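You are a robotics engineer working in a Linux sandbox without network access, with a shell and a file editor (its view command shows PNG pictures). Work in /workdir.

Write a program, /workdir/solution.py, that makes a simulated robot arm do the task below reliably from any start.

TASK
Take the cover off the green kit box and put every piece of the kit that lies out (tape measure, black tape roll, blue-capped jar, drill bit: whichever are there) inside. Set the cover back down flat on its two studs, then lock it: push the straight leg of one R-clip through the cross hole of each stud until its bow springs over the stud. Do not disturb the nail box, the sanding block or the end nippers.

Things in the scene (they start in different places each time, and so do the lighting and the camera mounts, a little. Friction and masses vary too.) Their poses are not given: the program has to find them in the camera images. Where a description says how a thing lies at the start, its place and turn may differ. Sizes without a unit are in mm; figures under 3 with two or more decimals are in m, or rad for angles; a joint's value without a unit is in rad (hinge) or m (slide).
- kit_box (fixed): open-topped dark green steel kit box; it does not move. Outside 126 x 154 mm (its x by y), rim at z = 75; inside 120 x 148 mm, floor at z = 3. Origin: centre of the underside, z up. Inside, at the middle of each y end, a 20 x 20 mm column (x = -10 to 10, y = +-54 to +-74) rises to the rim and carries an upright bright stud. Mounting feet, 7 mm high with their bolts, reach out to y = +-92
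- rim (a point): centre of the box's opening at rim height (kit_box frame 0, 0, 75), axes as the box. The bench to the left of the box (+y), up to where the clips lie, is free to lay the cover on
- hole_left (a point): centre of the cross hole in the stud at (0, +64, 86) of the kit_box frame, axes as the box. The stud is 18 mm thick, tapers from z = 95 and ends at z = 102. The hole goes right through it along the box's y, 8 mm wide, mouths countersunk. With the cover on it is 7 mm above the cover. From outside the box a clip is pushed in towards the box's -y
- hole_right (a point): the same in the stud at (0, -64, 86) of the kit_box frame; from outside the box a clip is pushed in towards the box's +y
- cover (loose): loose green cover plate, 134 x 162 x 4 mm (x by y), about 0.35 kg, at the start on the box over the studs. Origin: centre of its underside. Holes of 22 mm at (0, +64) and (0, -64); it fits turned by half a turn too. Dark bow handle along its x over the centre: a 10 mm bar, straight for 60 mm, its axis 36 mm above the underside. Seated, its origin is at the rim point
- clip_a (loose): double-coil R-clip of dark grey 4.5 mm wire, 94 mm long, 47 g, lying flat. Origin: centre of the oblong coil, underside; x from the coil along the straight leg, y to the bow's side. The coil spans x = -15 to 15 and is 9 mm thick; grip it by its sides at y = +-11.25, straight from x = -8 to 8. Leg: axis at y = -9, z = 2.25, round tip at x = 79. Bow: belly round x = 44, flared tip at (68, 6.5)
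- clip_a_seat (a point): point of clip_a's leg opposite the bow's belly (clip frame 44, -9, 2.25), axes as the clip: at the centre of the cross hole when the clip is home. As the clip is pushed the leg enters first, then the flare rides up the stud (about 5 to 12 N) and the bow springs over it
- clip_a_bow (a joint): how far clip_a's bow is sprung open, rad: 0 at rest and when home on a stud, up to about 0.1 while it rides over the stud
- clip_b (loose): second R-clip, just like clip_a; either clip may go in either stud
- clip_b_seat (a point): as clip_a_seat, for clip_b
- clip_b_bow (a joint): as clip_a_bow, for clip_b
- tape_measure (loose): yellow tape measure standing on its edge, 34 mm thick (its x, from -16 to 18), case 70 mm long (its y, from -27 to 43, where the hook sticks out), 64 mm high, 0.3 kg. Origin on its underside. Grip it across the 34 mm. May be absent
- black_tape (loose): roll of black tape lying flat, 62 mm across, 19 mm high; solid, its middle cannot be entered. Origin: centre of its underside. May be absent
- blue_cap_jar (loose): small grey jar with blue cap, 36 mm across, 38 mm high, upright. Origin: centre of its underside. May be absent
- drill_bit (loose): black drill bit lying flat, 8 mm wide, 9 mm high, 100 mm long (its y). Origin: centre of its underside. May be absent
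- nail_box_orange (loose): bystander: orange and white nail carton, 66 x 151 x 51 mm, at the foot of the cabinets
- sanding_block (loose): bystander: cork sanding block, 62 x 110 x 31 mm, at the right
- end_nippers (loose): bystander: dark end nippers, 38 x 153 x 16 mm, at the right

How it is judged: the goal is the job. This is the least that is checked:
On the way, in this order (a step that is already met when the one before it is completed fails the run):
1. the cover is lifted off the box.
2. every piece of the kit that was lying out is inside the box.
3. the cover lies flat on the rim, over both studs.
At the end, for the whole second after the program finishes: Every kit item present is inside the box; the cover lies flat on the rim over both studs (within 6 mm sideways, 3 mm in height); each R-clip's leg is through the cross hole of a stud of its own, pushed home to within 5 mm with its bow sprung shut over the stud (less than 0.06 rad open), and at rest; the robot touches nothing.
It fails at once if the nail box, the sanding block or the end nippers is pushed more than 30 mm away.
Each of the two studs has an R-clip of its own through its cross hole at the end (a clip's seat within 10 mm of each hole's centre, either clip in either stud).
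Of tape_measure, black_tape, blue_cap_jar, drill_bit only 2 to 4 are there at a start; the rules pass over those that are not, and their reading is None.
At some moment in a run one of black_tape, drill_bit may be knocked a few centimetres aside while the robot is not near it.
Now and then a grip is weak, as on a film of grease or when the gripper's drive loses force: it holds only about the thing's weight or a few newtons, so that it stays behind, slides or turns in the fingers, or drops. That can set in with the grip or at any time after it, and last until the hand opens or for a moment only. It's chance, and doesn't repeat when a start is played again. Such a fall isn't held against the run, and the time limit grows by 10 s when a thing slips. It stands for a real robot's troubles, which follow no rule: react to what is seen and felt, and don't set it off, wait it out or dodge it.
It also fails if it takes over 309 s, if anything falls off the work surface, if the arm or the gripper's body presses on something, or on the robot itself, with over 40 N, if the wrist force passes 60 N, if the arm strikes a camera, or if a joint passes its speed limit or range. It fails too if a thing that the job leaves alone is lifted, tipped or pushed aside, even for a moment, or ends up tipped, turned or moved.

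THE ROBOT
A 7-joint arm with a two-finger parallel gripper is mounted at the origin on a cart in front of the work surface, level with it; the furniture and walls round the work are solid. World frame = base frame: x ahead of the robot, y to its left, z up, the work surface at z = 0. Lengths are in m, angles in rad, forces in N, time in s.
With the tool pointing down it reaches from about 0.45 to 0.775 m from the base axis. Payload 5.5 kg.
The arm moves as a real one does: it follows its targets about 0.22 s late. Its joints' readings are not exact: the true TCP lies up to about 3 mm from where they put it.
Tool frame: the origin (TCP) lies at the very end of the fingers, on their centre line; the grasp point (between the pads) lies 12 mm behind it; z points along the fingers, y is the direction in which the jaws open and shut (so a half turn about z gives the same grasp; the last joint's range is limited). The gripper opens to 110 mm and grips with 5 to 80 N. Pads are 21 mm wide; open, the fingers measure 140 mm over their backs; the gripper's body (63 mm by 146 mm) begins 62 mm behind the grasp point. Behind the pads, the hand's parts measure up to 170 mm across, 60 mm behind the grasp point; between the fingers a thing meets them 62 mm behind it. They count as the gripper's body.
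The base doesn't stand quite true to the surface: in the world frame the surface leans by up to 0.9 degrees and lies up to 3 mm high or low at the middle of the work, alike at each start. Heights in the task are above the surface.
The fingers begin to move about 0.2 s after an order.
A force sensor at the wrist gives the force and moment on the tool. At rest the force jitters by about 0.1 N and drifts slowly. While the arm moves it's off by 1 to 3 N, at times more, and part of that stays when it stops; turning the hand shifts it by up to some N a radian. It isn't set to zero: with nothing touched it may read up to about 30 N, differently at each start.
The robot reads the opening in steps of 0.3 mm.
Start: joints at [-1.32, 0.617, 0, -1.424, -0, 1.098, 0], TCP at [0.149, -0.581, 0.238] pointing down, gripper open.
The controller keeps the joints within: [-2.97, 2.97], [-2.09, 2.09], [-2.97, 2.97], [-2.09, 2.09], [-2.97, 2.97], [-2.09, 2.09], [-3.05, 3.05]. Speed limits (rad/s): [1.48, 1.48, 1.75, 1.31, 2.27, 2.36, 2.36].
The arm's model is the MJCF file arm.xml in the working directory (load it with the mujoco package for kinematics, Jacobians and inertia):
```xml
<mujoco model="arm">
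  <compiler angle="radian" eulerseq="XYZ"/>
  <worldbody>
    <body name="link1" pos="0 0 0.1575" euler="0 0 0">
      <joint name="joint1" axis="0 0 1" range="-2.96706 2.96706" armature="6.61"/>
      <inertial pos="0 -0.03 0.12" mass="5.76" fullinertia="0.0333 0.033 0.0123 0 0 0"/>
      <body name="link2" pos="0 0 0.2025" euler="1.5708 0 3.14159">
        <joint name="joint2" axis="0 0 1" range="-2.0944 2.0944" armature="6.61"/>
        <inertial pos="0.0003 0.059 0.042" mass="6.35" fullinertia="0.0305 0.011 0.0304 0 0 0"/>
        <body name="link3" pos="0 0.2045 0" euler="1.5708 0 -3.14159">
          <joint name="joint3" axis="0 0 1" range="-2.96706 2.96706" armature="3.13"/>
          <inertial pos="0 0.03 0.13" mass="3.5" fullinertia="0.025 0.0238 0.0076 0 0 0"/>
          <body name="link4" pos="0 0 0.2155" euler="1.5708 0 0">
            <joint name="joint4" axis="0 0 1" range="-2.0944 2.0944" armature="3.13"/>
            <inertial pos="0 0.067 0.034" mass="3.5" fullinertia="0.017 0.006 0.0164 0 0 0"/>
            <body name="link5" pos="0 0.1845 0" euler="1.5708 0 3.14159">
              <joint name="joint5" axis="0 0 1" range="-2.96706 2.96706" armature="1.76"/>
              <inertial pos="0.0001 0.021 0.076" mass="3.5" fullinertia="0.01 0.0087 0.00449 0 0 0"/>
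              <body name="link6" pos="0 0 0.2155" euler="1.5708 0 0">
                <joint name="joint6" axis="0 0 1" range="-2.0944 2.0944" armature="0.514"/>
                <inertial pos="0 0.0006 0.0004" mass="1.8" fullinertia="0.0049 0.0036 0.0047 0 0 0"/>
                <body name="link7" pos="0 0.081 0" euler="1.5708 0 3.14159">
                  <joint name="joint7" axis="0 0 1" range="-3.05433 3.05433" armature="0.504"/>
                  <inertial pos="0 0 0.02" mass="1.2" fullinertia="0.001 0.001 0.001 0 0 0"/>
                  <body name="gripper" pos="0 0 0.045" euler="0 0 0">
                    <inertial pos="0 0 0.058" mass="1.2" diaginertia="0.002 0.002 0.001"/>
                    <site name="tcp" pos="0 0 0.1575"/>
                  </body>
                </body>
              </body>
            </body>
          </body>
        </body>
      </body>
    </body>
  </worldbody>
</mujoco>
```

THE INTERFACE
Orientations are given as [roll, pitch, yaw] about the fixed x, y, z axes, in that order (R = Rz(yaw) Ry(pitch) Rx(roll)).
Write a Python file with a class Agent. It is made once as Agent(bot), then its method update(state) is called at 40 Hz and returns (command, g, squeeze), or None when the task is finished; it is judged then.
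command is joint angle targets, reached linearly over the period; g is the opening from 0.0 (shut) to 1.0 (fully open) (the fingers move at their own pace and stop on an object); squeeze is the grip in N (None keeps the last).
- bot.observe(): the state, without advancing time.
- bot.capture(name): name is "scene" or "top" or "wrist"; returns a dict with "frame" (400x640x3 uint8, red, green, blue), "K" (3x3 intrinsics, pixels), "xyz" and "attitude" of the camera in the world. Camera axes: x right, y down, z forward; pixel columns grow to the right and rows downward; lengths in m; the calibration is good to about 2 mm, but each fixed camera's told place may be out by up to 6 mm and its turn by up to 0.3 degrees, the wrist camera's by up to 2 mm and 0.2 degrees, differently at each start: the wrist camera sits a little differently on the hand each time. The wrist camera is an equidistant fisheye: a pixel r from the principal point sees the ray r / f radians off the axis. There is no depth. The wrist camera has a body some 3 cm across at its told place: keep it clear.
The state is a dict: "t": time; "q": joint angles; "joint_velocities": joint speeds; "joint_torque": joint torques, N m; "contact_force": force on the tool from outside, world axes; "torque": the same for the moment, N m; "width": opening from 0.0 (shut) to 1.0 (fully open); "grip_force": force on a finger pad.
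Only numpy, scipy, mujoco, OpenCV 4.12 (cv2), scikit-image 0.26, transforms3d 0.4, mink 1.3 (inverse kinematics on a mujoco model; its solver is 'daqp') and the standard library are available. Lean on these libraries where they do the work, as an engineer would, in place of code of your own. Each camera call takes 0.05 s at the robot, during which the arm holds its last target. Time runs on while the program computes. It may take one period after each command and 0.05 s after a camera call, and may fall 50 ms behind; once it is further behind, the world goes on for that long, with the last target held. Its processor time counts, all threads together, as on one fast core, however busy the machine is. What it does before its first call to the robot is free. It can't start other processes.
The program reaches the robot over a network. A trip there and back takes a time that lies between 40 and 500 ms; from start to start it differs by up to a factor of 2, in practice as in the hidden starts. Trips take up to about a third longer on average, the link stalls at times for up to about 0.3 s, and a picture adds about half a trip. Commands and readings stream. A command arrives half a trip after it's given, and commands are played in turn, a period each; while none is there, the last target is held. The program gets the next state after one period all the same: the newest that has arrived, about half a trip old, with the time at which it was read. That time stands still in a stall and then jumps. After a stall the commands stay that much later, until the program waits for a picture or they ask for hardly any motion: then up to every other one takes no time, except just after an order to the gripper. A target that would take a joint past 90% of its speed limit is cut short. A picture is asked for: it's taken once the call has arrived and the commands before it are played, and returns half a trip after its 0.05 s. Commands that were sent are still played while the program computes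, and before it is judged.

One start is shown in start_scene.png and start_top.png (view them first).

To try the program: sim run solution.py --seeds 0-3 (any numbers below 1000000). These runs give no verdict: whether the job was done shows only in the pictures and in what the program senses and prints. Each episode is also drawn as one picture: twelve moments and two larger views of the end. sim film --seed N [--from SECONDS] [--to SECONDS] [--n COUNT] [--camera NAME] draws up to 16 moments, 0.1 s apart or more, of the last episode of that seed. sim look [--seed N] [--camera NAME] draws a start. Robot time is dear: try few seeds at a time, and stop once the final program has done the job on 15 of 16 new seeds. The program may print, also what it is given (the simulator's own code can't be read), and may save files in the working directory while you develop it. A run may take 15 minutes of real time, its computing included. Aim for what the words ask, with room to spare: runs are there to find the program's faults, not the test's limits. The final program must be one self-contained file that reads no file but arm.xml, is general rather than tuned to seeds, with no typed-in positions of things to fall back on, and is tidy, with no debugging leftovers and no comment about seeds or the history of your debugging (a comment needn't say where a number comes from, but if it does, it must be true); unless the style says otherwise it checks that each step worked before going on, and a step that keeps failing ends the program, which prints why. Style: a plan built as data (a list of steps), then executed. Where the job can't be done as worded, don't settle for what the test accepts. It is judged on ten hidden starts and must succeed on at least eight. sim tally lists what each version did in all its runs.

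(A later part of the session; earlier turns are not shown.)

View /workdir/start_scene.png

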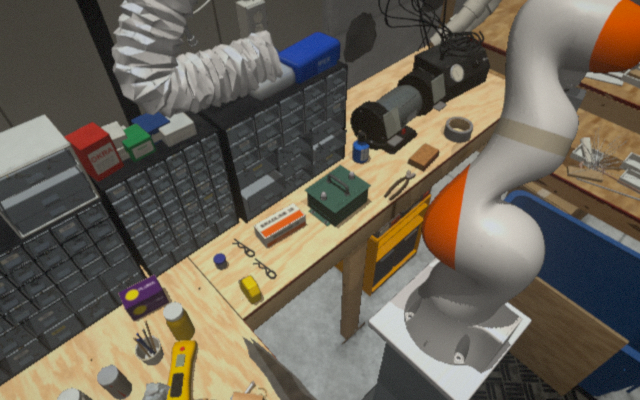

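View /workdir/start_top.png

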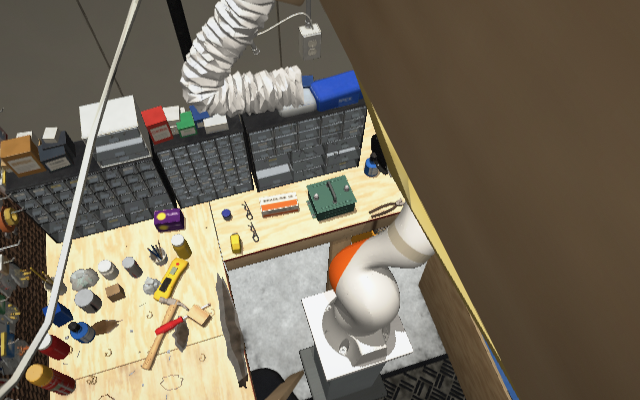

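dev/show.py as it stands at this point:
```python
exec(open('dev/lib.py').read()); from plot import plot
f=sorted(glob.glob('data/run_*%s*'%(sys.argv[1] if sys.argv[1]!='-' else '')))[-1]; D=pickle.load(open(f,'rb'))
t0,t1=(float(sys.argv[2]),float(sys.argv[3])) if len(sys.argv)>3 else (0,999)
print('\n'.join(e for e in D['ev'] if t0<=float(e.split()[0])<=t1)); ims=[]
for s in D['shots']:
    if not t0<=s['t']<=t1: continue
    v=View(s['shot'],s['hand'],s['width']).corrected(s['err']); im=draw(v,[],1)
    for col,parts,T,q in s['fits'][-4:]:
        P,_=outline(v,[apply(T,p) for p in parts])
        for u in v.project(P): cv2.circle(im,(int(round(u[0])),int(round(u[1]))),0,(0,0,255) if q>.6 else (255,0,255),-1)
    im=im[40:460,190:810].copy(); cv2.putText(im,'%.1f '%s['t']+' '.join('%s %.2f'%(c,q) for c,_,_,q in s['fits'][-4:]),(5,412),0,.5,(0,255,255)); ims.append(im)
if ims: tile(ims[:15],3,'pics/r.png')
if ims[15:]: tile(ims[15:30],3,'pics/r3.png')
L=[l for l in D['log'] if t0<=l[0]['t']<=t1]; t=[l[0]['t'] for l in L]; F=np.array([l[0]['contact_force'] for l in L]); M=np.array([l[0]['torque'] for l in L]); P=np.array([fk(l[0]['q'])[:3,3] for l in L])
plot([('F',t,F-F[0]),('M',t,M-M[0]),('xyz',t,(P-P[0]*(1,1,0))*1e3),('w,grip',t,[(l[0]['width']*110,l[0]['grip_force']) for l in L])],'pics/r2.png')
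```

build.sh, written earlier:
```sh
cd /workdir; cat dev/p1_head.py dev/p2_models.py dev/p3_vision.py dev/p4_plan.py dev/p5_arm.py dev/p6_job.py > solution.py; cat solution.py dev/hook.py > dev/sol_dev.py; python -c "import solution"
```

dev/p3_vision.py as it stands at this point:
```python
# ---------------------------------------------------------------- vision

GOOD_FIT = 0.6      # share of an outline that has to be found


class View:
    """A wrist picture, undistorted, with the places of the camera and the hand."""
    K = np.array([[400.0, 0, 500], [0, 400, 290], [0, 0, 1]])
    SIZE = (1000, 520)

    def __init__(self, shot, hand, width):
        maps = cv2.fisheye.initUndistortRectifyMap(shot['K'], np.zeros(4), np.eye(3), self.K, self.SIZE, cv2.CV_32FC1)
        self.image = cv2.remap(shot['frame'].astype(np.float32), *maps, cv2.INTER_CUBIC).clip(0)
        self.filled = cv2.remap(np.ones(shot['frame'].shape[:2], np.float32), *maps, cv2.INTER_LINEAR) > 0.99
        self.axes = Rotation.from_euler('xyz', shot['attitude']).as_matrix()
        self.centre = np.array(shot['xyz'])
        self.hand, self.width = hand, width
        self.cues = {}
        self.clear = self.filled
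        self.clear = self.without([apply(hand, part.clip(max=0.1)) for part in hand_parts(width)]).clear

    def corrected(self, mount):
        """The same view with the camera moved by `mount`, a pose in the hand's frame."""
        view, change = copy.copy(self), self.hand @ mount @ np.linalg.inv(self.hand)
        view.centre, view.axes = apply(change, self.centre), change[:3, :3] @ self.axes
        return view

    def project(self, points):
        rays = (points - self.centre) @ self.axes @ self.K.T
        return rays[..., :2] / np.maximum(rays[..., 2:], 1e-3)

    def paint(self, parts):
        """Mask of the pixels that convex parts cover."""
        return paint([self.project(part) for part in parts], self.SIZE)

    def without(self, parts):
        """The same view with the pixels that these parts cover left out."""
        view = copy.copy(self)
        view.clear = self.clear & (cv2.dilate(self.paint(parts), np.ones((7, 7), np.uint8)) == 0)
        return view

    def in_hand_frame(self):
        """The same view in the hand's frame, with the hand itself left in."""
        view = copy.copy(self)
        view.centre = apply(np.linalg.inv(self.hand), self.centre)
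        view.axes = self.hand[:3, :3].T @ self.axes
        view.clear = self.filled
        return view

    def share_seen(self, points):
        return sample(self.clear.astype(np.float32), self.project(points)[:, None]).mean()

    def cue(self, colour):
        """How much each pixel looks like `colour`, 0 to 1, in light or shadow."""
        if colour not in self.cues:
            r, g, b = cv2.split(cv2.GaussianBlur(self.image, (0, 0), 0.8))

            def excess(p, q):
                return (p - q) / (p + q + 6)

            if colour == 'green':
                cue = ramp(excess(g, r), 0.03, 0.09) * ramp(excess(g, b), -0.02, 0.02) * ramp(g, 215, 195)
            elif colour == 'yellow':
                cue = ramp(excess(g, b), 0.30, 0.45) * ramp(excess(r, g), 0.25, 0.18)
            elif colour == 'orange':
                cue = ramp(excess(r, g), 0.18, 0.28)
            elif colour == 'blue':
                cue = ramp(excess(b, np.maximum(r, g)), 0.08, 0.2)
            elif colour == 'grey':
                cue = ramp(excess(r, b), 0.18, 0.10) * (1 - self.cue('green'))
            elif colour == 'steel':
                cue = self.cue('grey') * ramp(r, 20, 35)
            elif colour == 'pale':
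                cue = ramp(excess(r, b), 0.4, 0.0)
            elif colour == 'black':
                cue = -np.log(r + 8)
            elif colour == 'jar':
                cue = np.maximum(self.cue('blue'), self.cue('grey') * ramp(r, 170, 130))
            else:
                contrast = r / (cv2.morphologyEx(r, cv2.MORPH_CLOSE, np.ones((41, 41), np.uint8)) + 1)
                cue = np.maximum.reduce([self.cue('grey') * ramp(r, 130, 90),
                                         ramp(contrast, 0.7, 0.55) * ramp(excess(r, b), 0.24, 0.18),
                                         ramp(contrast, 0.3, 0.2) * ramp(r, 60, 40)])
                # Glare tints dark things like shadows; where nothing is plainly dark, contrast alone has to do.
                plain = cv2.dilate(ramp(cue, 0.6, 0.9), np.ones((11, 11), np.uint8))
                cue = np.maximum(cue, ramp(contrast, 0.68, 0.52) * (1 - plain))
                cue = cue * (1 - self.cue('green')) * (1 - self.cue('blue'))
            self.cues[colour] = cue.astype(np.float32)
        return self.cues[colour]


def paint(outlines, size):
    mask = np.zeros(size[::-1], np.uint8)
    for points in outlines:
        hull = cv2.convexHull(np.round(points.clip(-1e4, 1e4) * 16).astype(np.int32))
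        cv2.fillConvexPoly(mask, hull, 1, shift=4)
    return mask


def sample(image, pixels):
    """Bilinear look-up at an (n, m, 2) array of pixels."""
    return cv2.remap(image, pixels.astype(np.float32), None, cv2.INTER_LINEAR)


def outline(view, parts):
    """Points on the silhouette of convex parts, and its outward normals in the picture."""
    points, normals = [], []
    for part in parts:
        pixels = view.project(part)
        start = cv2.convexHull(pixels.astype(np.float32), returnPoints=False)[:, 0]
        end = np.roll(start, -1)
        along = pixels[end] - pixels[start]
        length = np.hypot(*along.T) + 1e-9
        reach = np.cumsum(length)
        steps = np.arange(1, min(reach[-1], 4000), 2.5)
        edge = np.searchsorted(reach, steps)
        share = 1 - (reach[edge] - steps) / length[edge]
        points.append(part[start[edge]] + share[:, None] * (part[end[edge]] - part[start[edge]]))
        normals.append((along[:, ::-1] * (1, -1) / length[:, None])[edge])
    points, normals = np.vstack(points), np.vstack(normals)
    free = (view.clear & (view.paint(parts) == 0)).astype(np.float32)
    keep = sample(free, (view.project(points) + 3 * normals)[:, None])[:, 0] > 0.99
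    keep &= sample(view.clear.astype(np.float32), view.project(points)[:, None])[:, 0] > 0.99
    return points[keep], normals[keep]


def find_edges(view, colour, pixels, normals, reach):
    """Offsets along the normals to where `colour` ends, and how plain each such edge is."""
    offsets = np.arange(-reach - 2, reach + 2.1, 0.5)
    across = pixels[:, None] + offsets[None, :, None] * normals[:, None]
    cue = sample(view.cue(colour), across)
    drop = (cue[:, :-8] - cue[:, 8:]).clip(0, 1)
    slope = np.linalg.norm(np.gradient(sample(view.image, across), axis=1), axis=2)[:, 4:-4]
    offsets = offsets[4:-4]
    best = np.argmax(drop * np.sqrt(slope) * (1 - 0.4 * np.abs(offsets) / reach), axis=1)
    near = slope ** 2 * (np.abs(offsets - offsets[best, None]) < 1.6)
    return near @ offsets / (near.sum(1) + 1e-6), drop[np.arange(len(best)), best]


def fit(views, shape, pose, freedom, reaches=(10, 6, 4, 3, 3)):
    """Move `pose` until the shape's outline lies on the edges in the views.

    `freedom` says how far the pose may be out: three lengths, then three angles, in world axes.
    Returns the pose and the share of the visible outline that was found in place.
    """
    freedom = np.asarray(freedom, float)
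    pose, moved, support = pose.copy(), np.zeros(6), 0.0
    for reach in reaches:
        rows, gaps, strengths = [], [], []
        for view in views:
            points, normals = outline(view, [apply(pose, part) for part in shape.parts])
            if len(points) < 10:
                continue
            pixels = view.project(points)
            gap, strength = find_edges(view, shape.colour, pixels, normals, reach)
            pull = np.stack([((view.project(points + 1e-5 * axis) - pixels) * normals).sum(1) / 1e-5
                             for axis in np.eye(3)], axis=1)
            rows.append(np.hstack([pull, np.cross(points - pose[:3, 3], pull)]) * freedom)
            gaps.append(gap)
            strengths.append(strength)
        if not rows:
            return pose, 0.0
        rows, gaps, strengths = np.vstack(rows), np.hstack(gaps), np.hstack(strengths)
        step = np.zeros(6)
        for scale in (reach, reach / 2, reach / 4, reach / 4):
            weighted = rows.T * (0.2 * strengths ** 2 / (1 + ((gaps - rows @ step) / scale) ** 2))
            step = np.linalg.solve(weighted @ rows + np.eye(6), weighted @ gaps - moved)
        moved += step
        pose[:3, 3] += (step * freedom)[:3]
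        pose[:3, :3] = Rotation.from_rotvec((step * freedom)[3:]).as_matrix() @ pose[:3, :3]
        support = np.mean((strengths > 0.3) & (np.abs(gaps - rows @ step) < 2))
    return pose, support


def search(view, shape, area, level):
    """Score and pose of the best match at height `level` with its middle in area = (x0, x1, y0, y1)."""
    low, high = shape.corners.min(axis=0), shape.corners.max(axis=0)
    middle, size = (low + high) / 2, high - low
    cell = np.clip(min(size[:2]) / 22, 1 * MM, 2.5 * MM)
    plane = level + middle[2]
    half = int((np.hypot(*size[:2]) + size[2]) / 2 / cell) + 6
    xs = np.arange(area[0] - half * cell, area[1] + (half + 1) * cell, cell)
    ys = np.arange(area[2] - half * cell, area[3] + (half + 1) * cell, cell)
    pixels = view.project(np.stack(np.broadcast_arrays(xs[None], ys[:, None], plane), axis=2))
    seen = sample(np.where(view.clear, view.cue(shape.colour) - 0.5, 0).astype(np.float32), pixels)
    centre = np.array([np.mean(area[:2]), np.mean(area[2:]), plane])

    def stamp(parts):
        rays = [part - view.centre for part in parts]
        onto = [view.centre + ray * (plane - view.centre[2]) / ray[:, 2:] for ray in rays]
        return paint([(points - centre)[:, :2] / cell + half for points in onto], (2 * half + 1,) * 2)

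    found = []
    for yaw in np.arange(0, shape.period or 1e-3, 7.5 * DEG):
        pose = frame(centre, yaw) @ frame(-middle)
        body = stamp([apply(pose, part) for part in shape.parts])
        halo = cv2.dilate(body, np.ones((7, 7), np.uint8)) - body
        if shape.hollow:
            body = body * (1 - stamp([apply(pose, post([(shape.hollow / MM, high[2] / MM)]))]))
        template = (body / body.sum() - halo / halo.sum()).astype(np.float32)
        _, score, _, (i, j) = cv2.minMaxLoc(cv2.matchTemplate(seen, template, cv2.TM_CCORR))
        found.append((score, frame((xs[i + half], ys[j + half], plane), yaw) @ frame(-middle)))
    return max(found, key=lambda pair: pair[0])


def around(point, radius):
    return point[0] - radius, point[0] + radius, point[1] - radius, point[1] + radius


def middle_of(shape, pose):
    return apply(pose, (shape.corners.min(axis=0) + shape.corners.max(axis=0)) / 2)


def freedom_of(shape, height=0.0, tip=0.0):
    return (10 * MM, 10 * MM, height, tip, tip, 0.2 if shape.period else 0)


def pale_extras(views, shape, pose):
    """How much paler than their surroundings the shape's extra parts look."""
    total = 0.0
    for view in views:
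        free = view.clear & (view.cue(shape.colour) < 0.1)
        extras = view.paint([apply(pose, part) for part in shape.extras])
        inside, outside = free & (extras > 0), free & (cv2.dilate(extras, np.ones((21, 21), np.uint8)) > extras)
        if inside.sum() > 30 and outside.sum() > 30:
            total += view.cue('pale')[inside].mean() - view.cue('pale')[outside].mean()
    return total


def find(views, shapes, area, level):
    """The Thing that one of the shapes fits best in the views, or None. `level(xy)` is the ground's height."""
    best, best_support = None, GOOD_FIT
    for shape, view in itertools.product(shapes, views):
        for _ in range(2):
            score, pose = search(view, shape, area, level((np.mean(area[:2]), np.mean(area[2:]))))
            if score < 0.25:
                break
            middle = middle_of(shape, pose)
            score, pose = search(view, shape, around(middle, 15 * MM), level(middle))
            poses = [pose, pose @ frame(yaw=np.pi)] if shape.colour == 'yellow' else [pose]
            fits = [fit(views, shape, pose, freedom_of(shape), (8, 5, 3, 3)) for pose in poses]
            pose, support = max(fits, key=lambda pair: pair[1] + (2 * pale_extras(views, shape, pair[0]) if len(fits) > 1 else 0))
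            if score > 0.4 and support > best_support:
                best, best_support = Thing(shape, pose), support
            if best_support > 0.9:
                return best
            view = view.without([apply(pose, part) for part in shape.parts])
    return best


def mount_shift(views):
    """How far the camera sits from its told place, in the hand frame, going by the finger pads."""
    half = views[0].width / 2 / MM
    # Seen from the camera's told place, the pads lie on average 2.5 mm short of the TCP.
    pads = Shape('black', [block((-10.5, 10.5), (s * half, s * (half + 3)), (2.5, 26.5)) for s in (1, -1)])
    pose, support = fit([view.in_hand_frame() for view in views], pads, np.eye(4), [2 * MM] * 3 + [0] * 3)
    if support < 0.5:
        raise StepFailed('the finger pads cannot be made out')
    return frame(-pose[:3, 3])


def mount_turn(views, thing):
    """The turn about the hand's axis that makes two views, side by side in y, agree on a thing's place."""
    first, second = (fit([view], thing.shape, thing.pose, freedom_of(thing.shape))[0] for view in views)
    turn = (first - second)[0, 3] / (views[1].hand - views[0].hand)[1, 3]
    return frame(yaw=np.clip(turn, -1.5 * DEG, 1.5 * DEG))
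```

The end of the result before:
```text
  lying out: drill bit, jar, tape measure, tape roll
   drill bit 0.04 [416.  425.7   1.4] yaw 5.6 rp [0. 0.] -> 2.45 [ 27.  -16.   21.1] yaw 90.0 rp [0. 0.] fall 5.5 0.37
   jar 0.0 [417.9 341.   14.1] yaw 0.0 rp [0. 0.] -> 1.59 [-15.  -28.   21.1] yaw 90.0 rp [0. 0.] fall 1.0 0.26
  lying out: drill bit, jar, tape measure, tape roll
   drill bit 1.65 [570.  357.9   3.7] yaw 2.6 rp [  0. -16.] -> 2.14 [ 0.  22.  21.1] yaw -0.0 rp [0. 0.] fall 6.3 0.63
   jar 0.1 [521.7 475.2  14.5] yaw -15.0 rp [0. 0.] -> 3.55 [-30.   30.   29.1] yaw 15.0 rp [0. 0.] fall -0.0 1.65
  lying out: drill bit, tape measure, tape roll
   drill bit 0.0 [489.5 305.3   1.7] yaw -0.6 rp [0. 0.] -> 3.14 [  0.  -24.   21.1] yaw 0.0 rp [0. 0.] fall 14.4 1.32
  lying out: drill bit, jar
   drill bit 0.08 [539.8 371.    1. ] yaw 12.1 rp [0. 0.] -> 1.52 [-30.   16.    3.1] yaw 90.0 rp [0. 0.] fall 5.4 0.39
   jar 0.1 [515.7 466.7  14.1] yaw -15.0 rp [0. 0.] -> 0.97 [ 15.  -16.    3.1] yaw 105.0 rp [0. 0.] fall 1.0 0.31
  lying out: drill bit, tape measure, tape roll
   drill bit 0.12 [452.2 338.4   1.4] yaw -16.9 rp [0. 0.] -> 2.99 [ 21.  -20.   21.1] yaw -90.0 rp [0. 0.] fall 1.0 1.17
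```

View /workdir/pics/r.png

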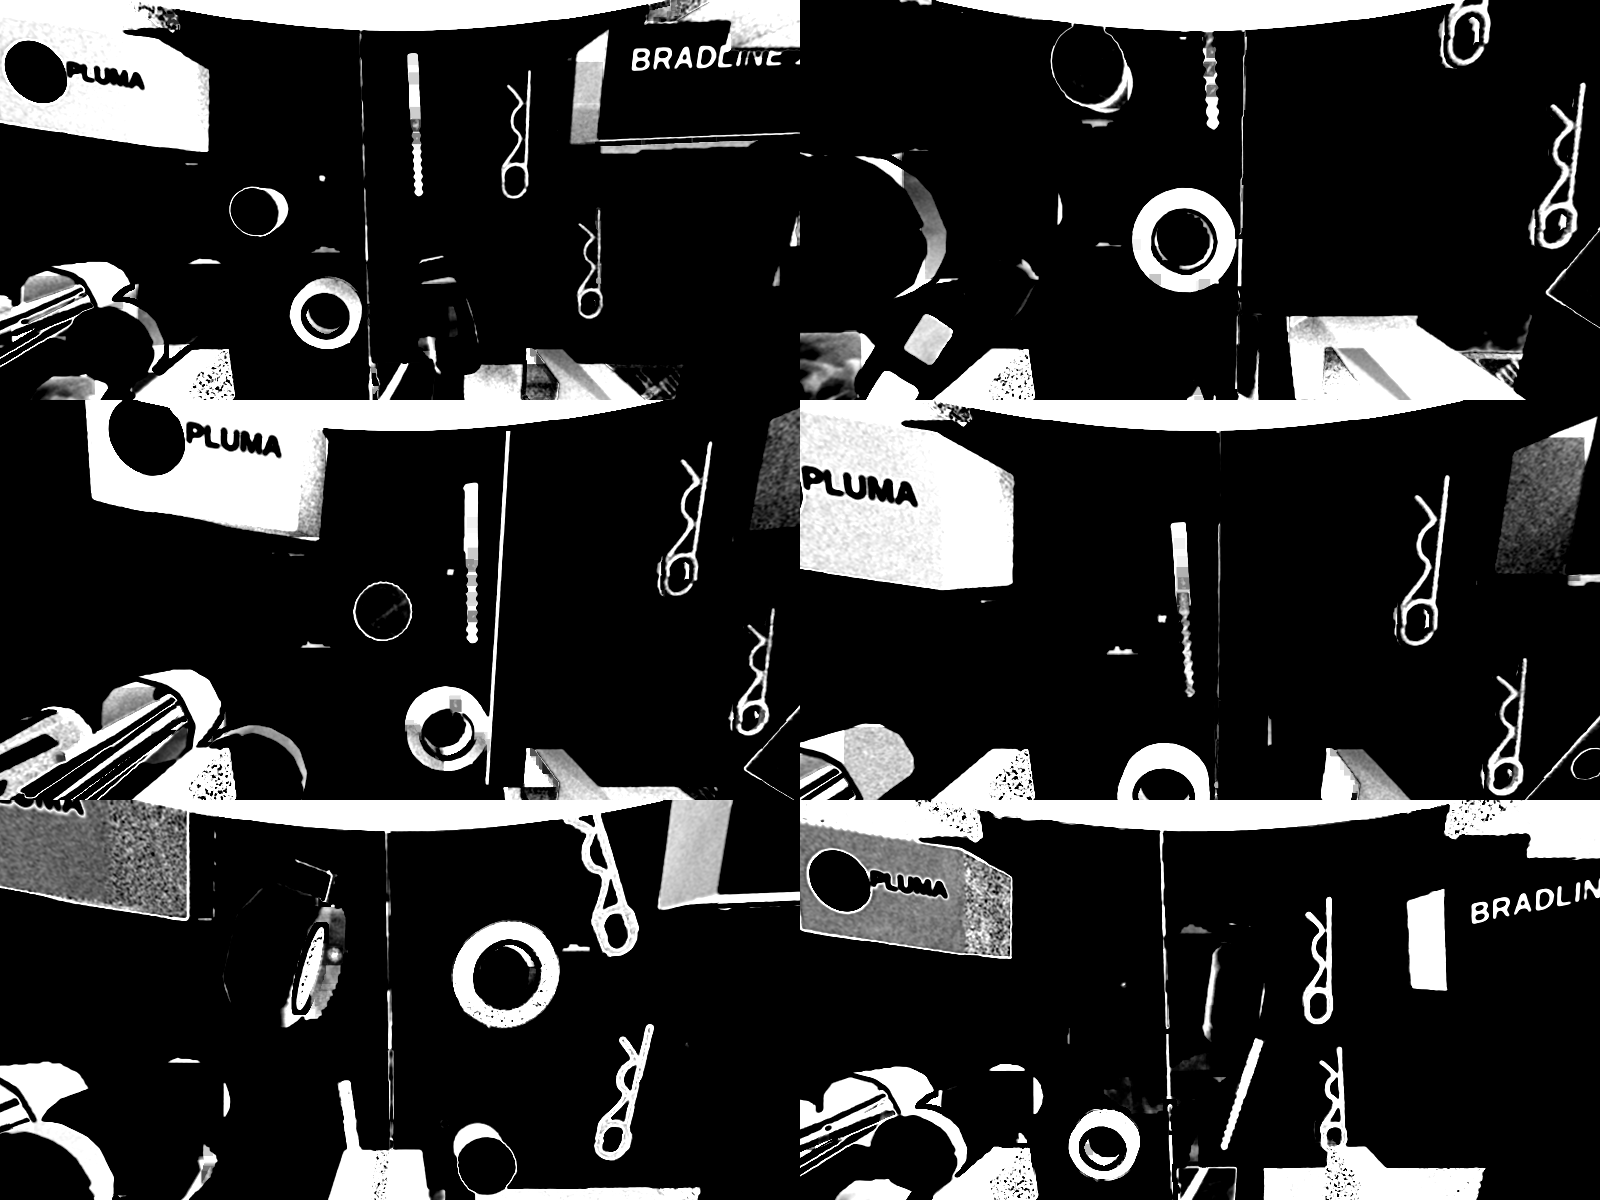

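```bash
cd /workdir; sed -i 's/cue = ramp(excess(b, np.maximum(r, g)), 0.08, 0.2)/cue = ramp(excess(b, np.maximum(r, g)), 0.12, 0.22)/' dev/p3_vision.py; sh dev/build.sh; rm data/run_*; time sim run dev/sol_dev.py --seeds 0,1,7
```

```text
seed 0: stopped at 70.48 s: the force at the wrist passed 60 N (70.48 s, 3.6 s of it while the program computed)
  peaks (forces smoothed over 0.04 s; joint_speed as a share of its limit): {'wrist_N': 60.12, 'joint_speed': 0.62}
  printed:
      0.0 s  survey the bench
      lying out: drill bit, jar, tape measure, tape roll
      8.0 s  take the cover off
     17.8 s    failed: the thing has slipped out of the jaws
     33.6 s  pack the tape measure
     41.4 s    failed: the thing has slipped out of the jaws
     57.8 s  pack the tape roll
seed 1: ran (207.13 s, 7.58 s of it while the program computed)
  peaks (forces smoothed over 0.04 s; joint_speed as a share of its limit): {'wrist_N': 35.06, 'joint_speed': 0.71}
  printed:
      0.0 s  survey the bench
      lying out: drill bit, jar, tape measure, tape roll
      8.3 s  take the cover off
     27.1 s  pack the tape measure
     41.4 s  pack the tape roll
     58.8 s    failed: the hand has run into something
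     62.1 s  pack the drill bit
     84.1 s  pack the jar
    103.3 s  put the cover on
    109.4 s    failed: the thing has slipped out of the jaws
    125.1 s  lock the right stud
      touch 0.048415265390344686
      seat [1.5 0.2 9.2] 0.7506112469437652
    164.0 s  lock the left stud
      touch -0.17909191736673047
      seat [-0.9  1.  -2.7] 0.5685279187817259
    202.5 s  withdraw
    Done: the kit is packed and locked.
    TAG 27177673 mount [ 0.2 -1.1 -0.6] yaw -0.7 rp [0. 0.] box [531.6 -38.6  -1.1] yaw 0.1 rp [0. 0.]
seed 7: ran (209.49 s, 14.33 s of it while the program computed)
  peaks (forces smoothed over 0.04 s; joint_speed as a share of its limit): {'wrist_N': 32.85, 'joint_speed': 0.88}
  printed:
      0.0 s  survey the bench
      lying out: drill bit, tape measure, tape roll
      8.2 s  take the cover off
     26.5 s  pack the tape measure
     41.1 s  pack the tape roll
     59.0 s    failed: the hand has run into something
     62.1 s  pack the drill bit
     83.6 s  pack the jar
     83.6 s  put the cover on
     98.3 s  lock the right stud
      touch 0.017791947472506342
      seat [2.1 1.  8.5] 0.7077294685990339
    136.6 s  lock the left stud
      touch -0.1824323872250816
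      seat [2.4 4.7 0.2] 0.16028708133971292
    179.1 s    failed: the clip is not home
    192.2 s    failed: clip b is not seen
    198.5 s    failed: clip b is not seen
    207.4 s    failed: clip b is not seen
    Stopped: could not lock the left stud.
    TAG 27177614 mount [-0.5 -0.4 -0.6] yaw -0.7 rp [0. 0.] box [527.9 -61.   -1. ] yaw -15.4 rp [0. 0.]
seed 0 drawn, picture: /workdir/pics/film_21_0.png
seed 1 drawn, picture: /workdir/pics/film_21_1.png
seed 7 drawn, picture: /workdir/pics/film_21_7.png
3 run

real	7m57.715s
user	0m0.027s
sys	0m0.011s
```

```bash
cd /workdir; ls data/run_*; python dev/show.py 27177673 125 210; cp pics/r.png pics/a.png; cp pics/r2.png pics/a2.png; python dev/show.py 27177614 136 182; cp pics/r.png pics/b.png;  python dev/show.py 27177614 52 63
```

View /workdir/pics/a.png

View /workdir/pics/a2.png

View /workdir/pics/b.png

View /workdir/pics/r2.png

```text
data/run_27177535.pkl
data/run_27177614.pkl
data/run_27177673.pkl
127.5 pick clip b cost 0.1 [439.6 211.6   0.8] yaw 7.5 rp [0. 0.] open 40
135.6   at z 0.8 width 22.3 bench [-0.4 -7.   2.1]
136.7 in hand [ 0.3  0.1 -0.7] yaw 0.0 rp [0. 0.]
141.6 in hand [ 0.3  0.2 -0.7] yaw 0.1 rp [0. 0.]
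155.3 in hand [ 0.   0.6 -0.7] yaw 1.7 rp [0. 0.]
160.0 in hand [ 0.4  0.9 -0.7] yaw 4.0 rp [0. 0.]
162.4 release clip b [  -8.6 -107.8   83.8] yaw 94.0 rp [0. 0.]
167.7 pick clip a cost 0.0 [540.4 282.6   0.3] yaw 1.9 rp [0. 0.] open 40
174.2   at z 0.3 width 22.3 bench [-0.4 -7.   2.2]
175.4 in hand [ 0.3  0.1 -0.7] yaw 0.1 rp [0. 0.]
179.8 in hand [ 0.4  0.1 -0.7] yaw 0.1 rp [0. 0.]
194.0 in hand [-0.1  0.6 -0.7] yaw 1.3 rp [0. 0.]
198.7 in hand [ 0.2  0.7 -0.7] yaw 4.0 rp [0. 0.]
200.7 release clip a [  9.6 108.7  83.6] yaw -86.1 rp [0. 0.]
140.5 pick clip b cost 0.0 [525.6 278.9   0.3] yaw 4.1 rp [0. 0.] open 40
147.8   at z 0.4 width 22.3 bench [-0.4 -7.   2. ]
148.9 in hand [ 0.5  0.1 -0.7] yaw 0.2 rp [0. 0.]
153.8 in hand [ 0.6  0.  -0.7] yaw 0.2 rp [0. 0.]
167.7 in hand [-0.6  0.6 -0.9] yaw 1.5 rp [0.  0.5]
172.4 in hand [-0.   0.8 -1. ] yaw 4.8 rp [0.1 1.8]
177.3 release clip b [  9.2 109.5  86.9] yaw -85.1 rp [21.  0.]
56.1 release tape roll [  0.  -20.    4.1] yaw 90.0 rp [0. 0.]
```

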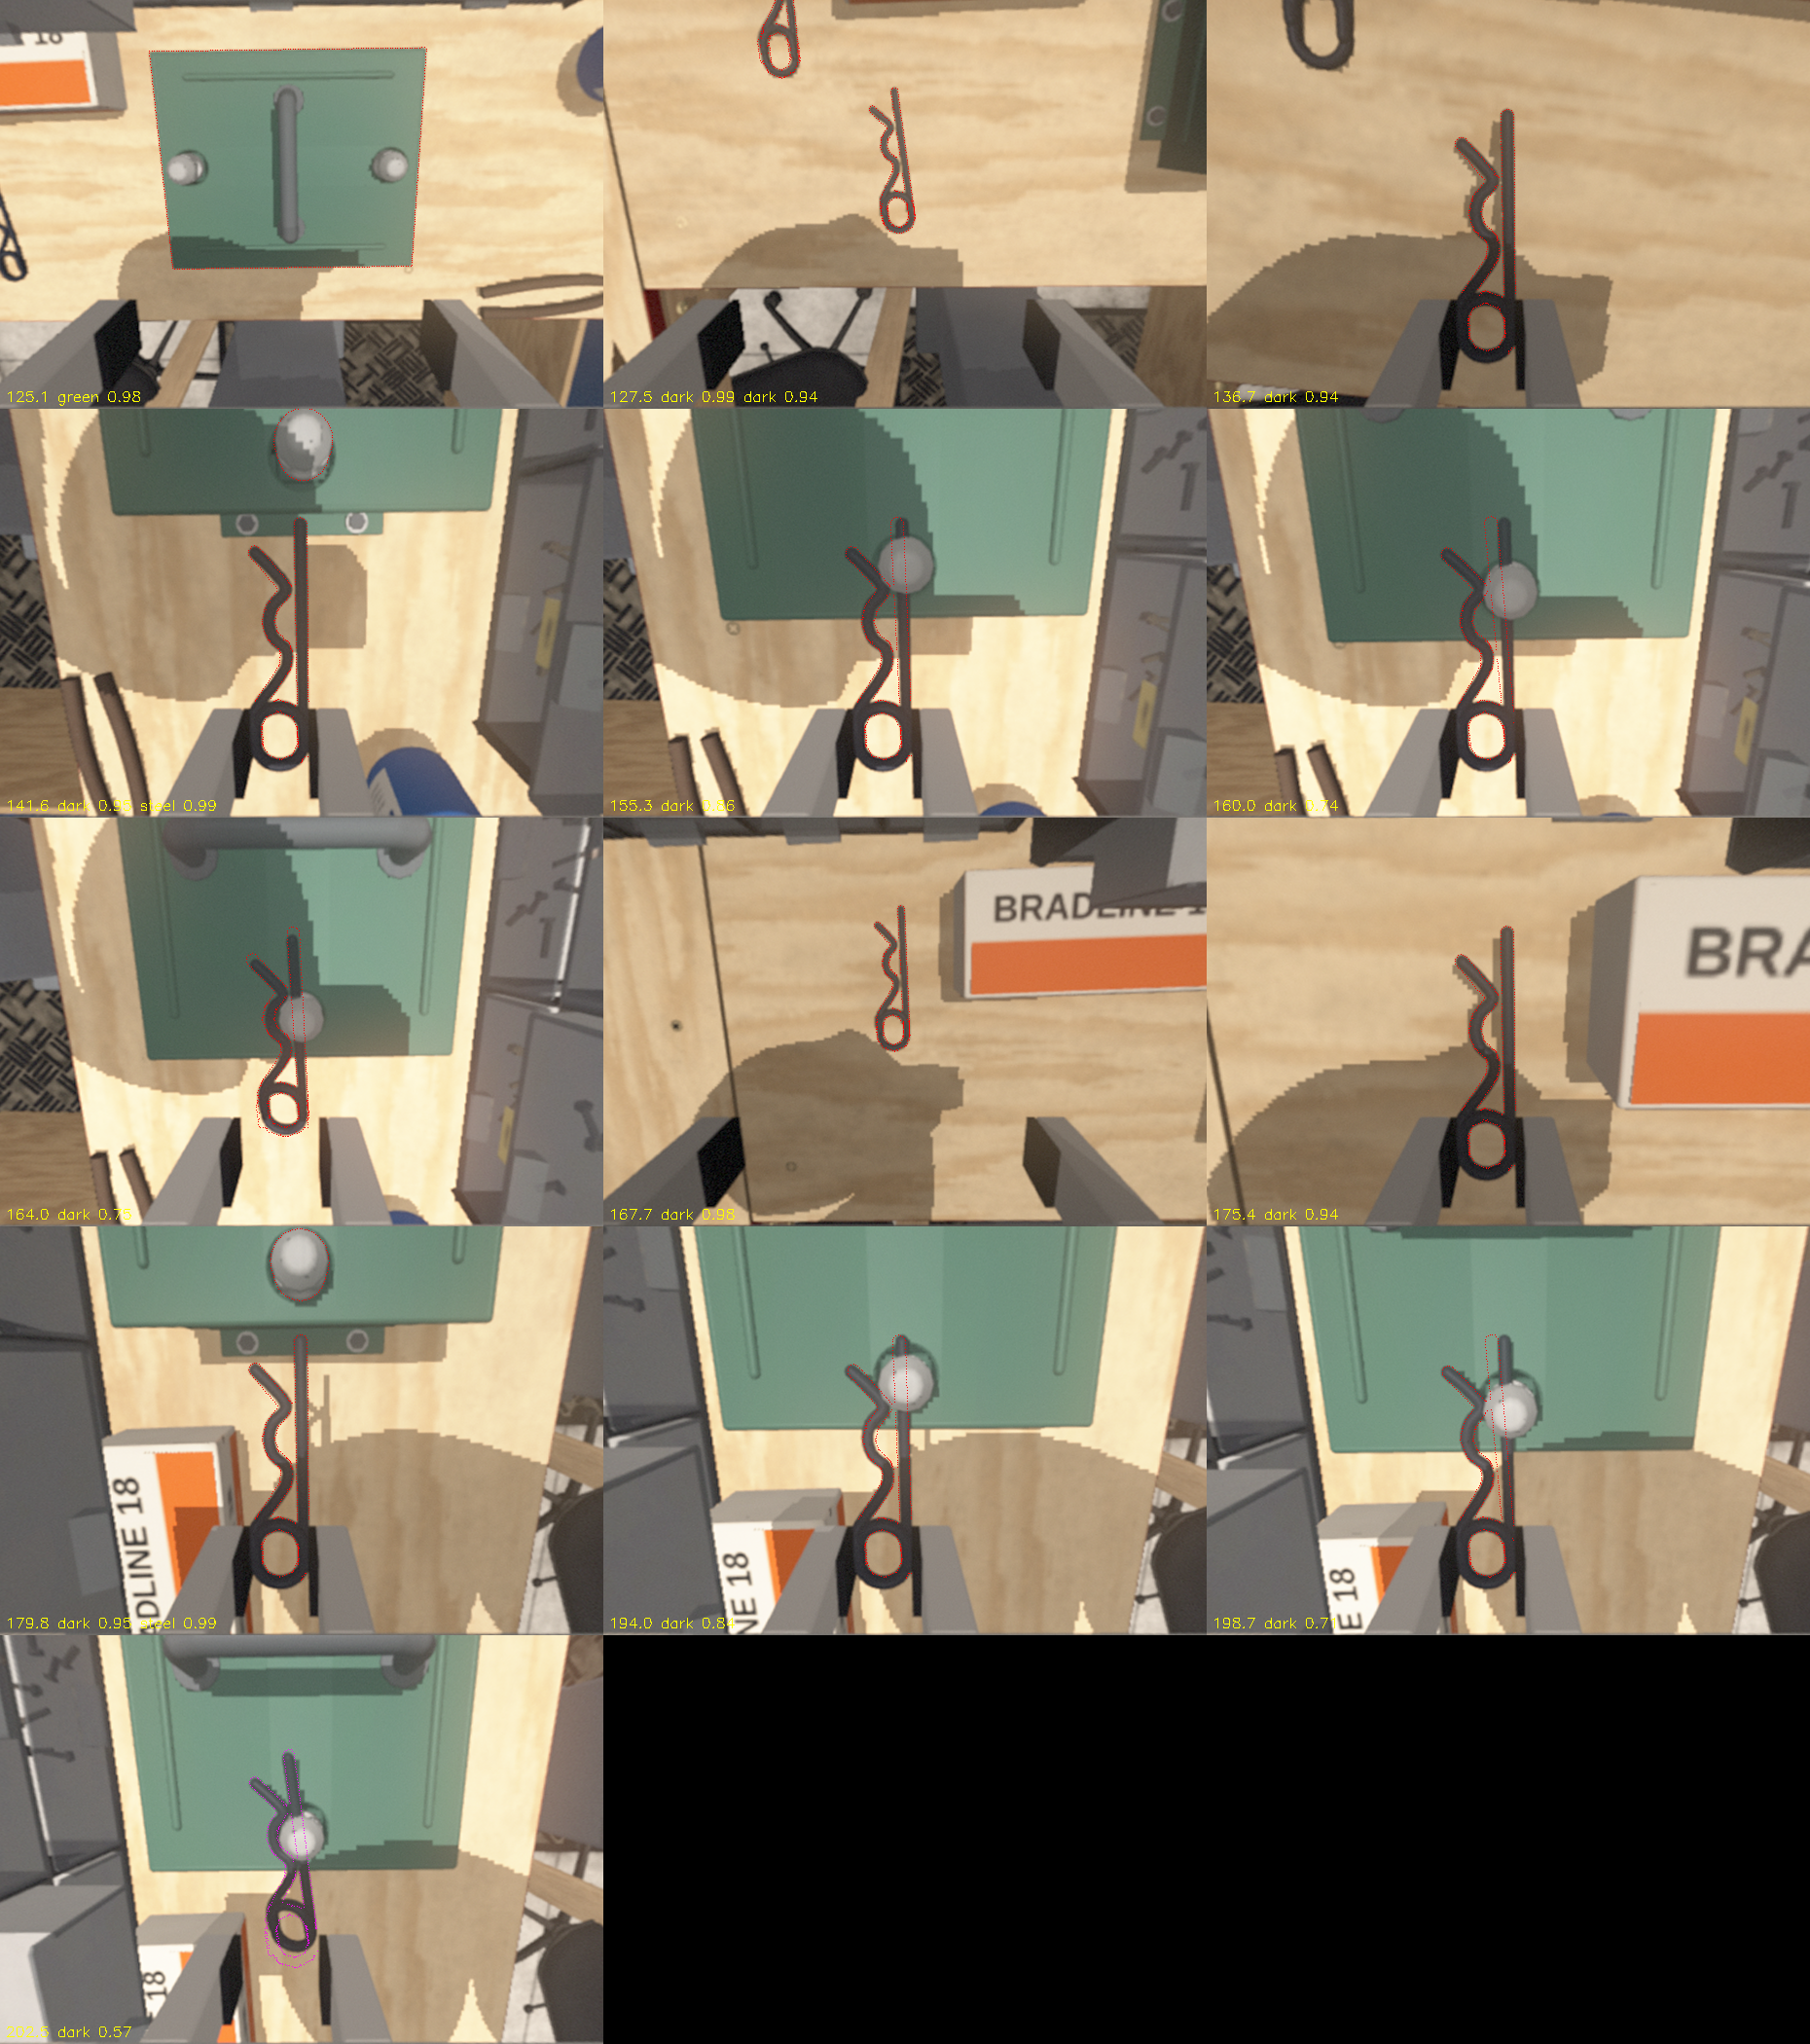

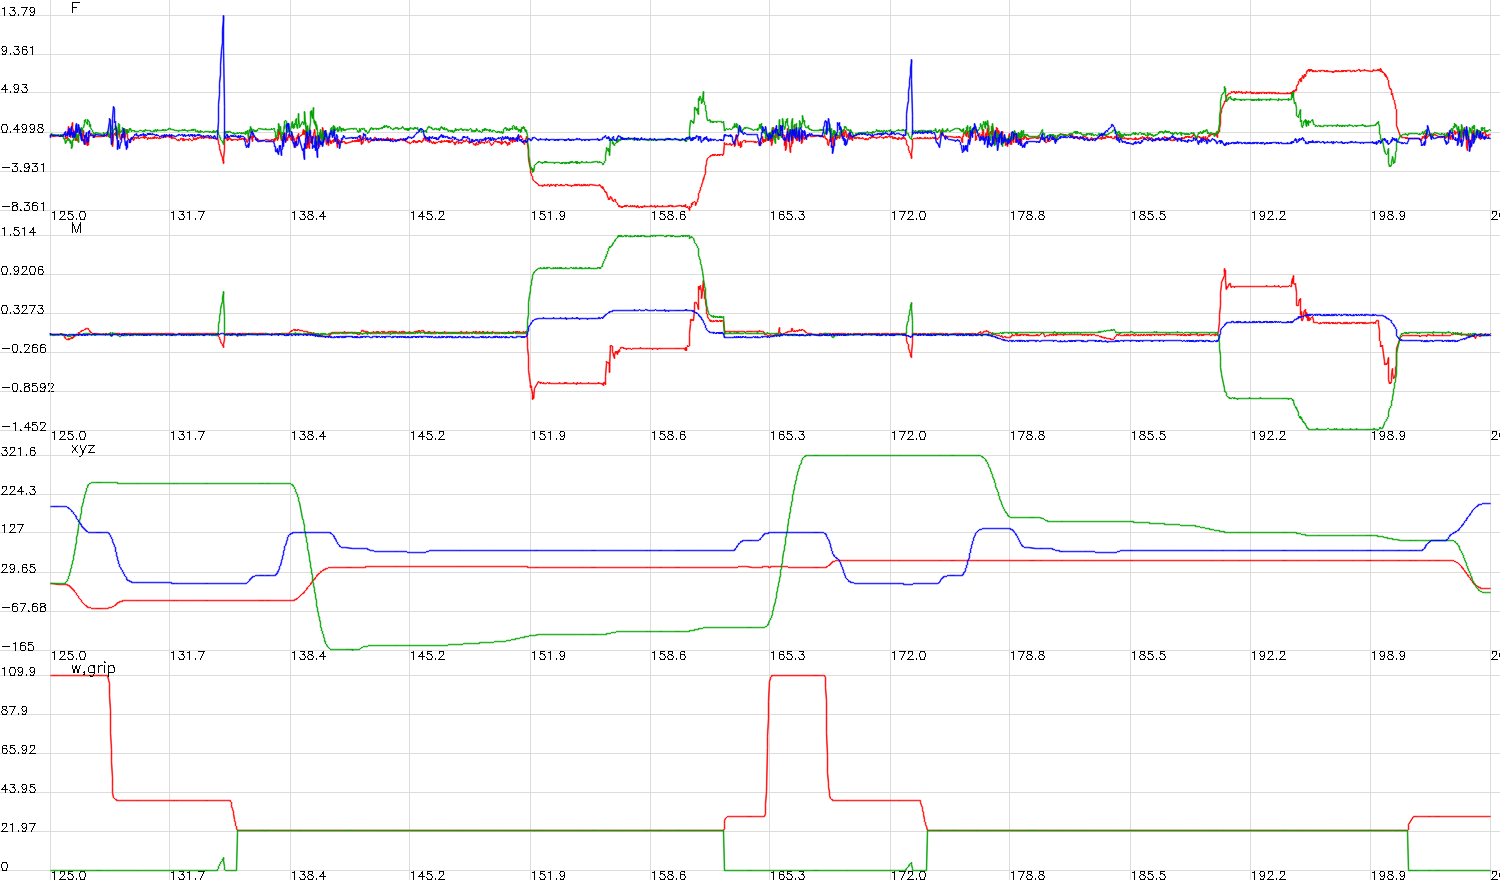

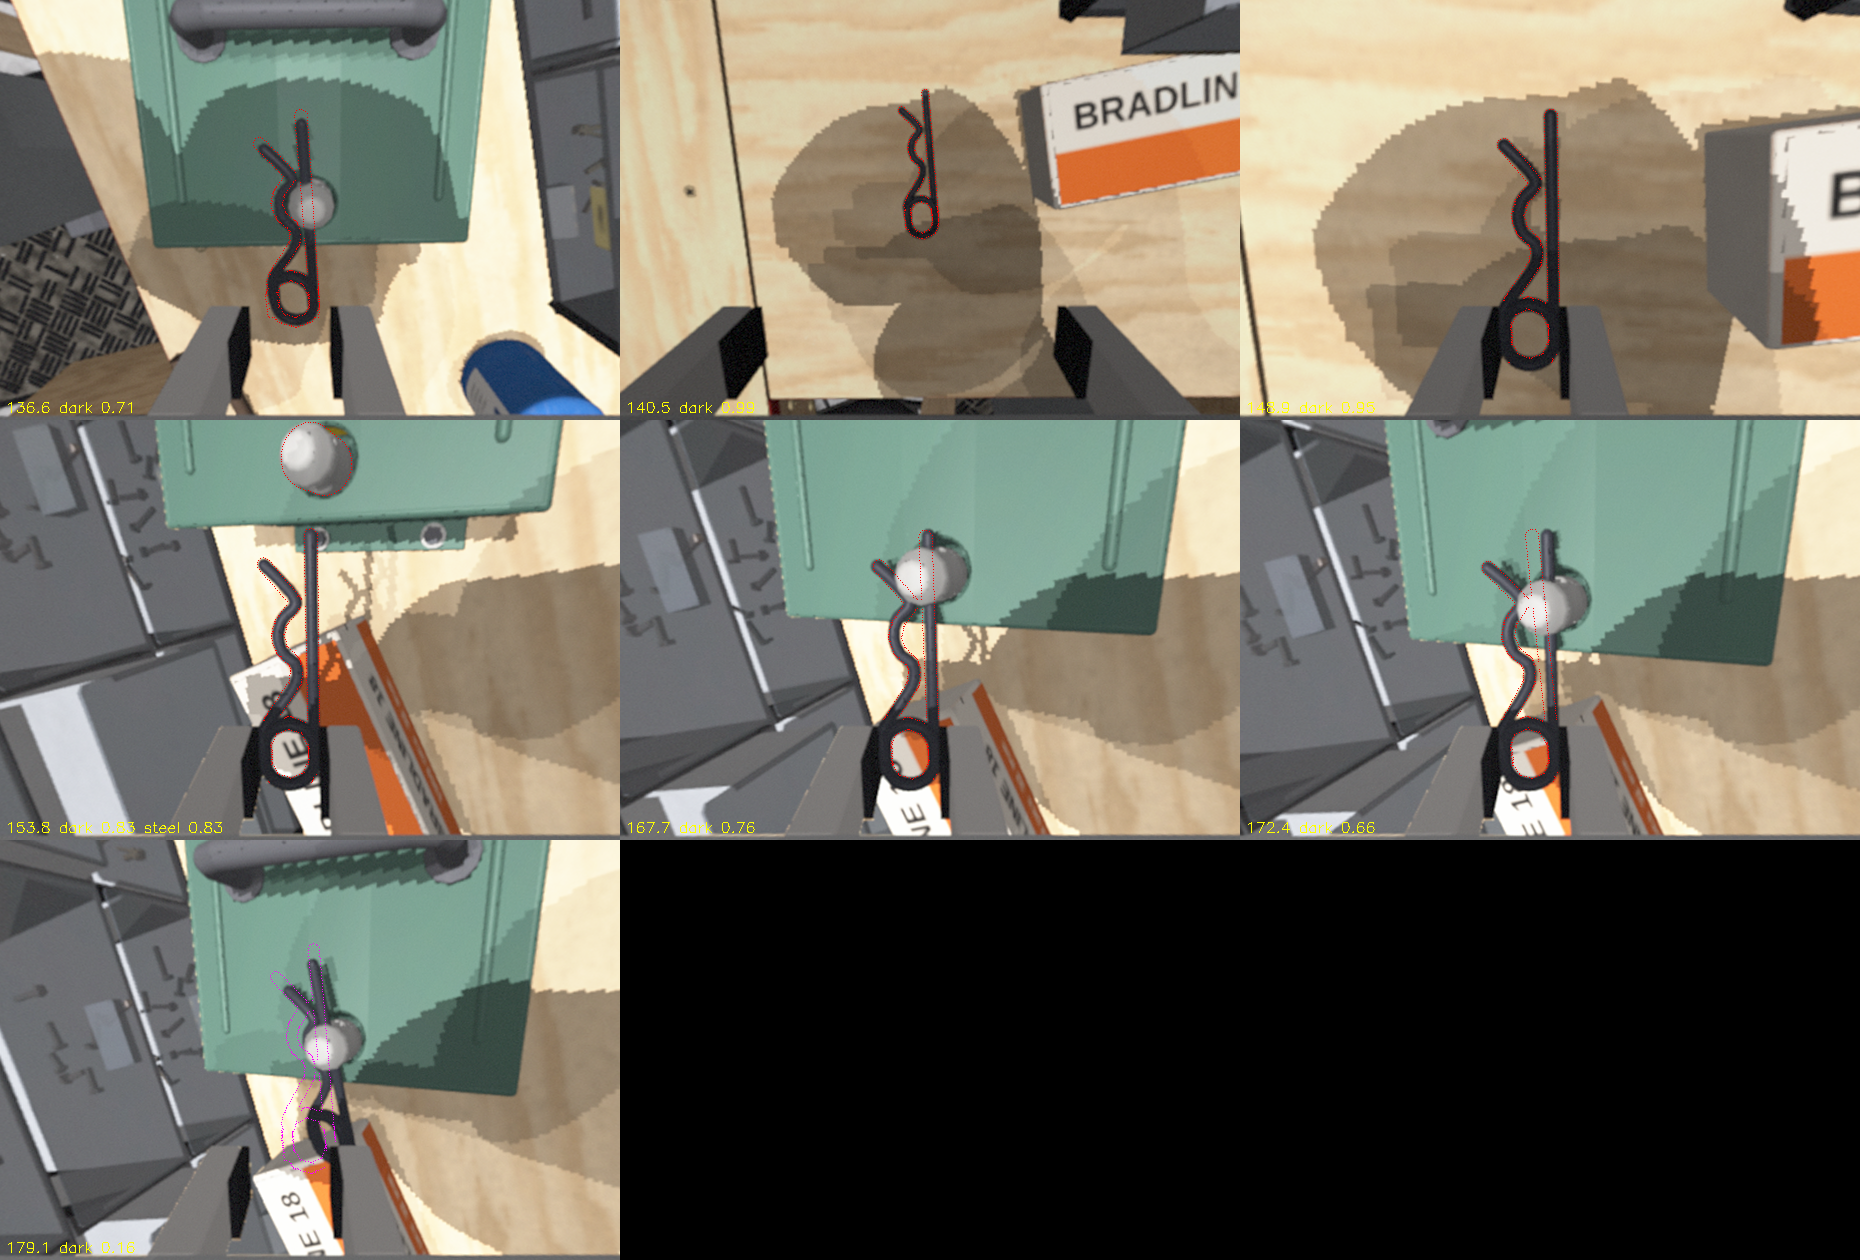

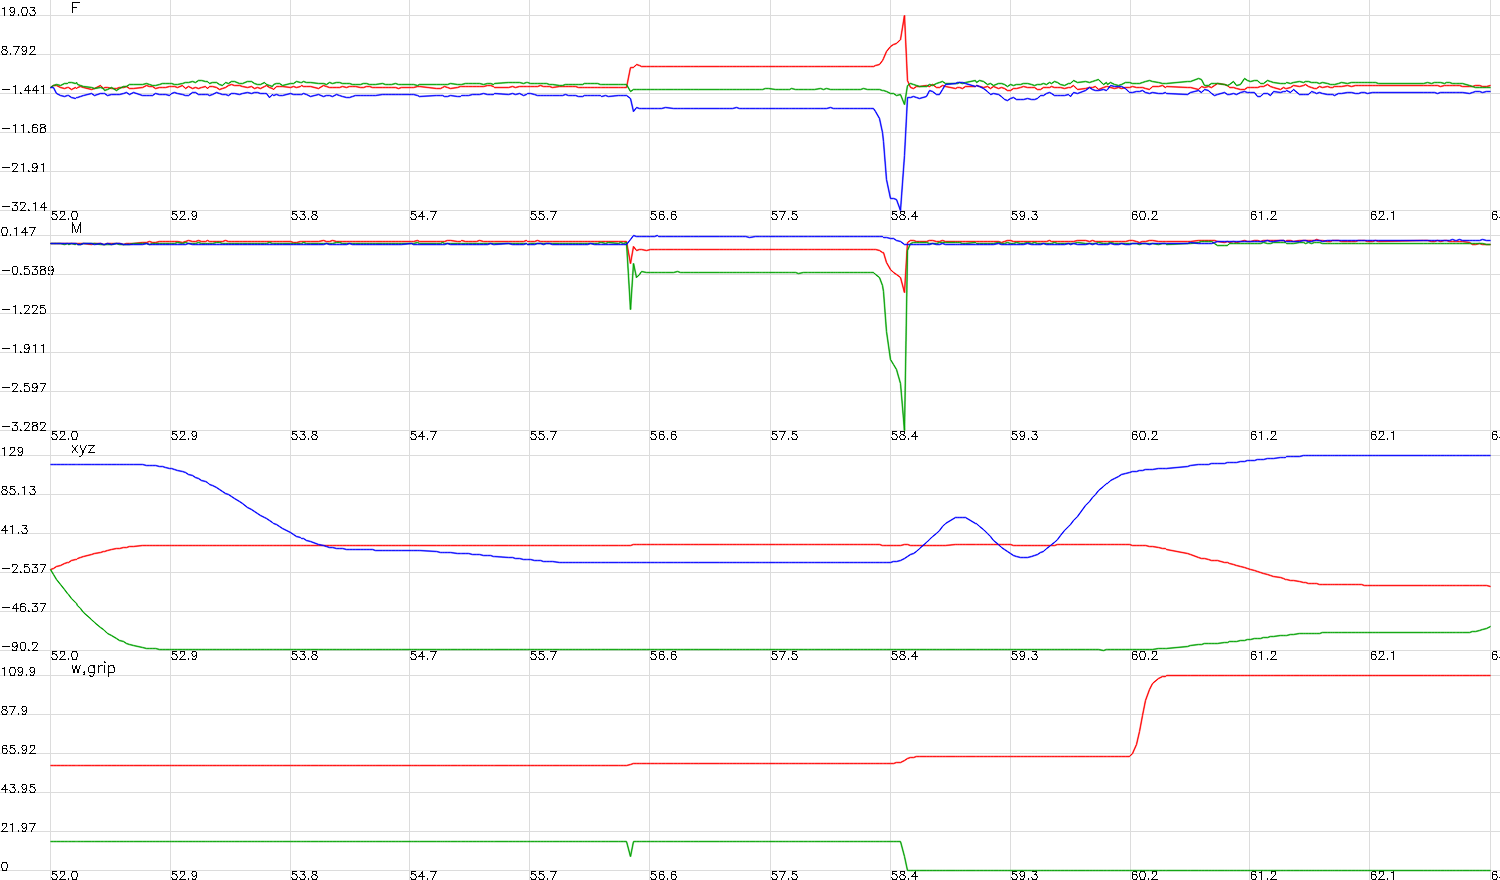

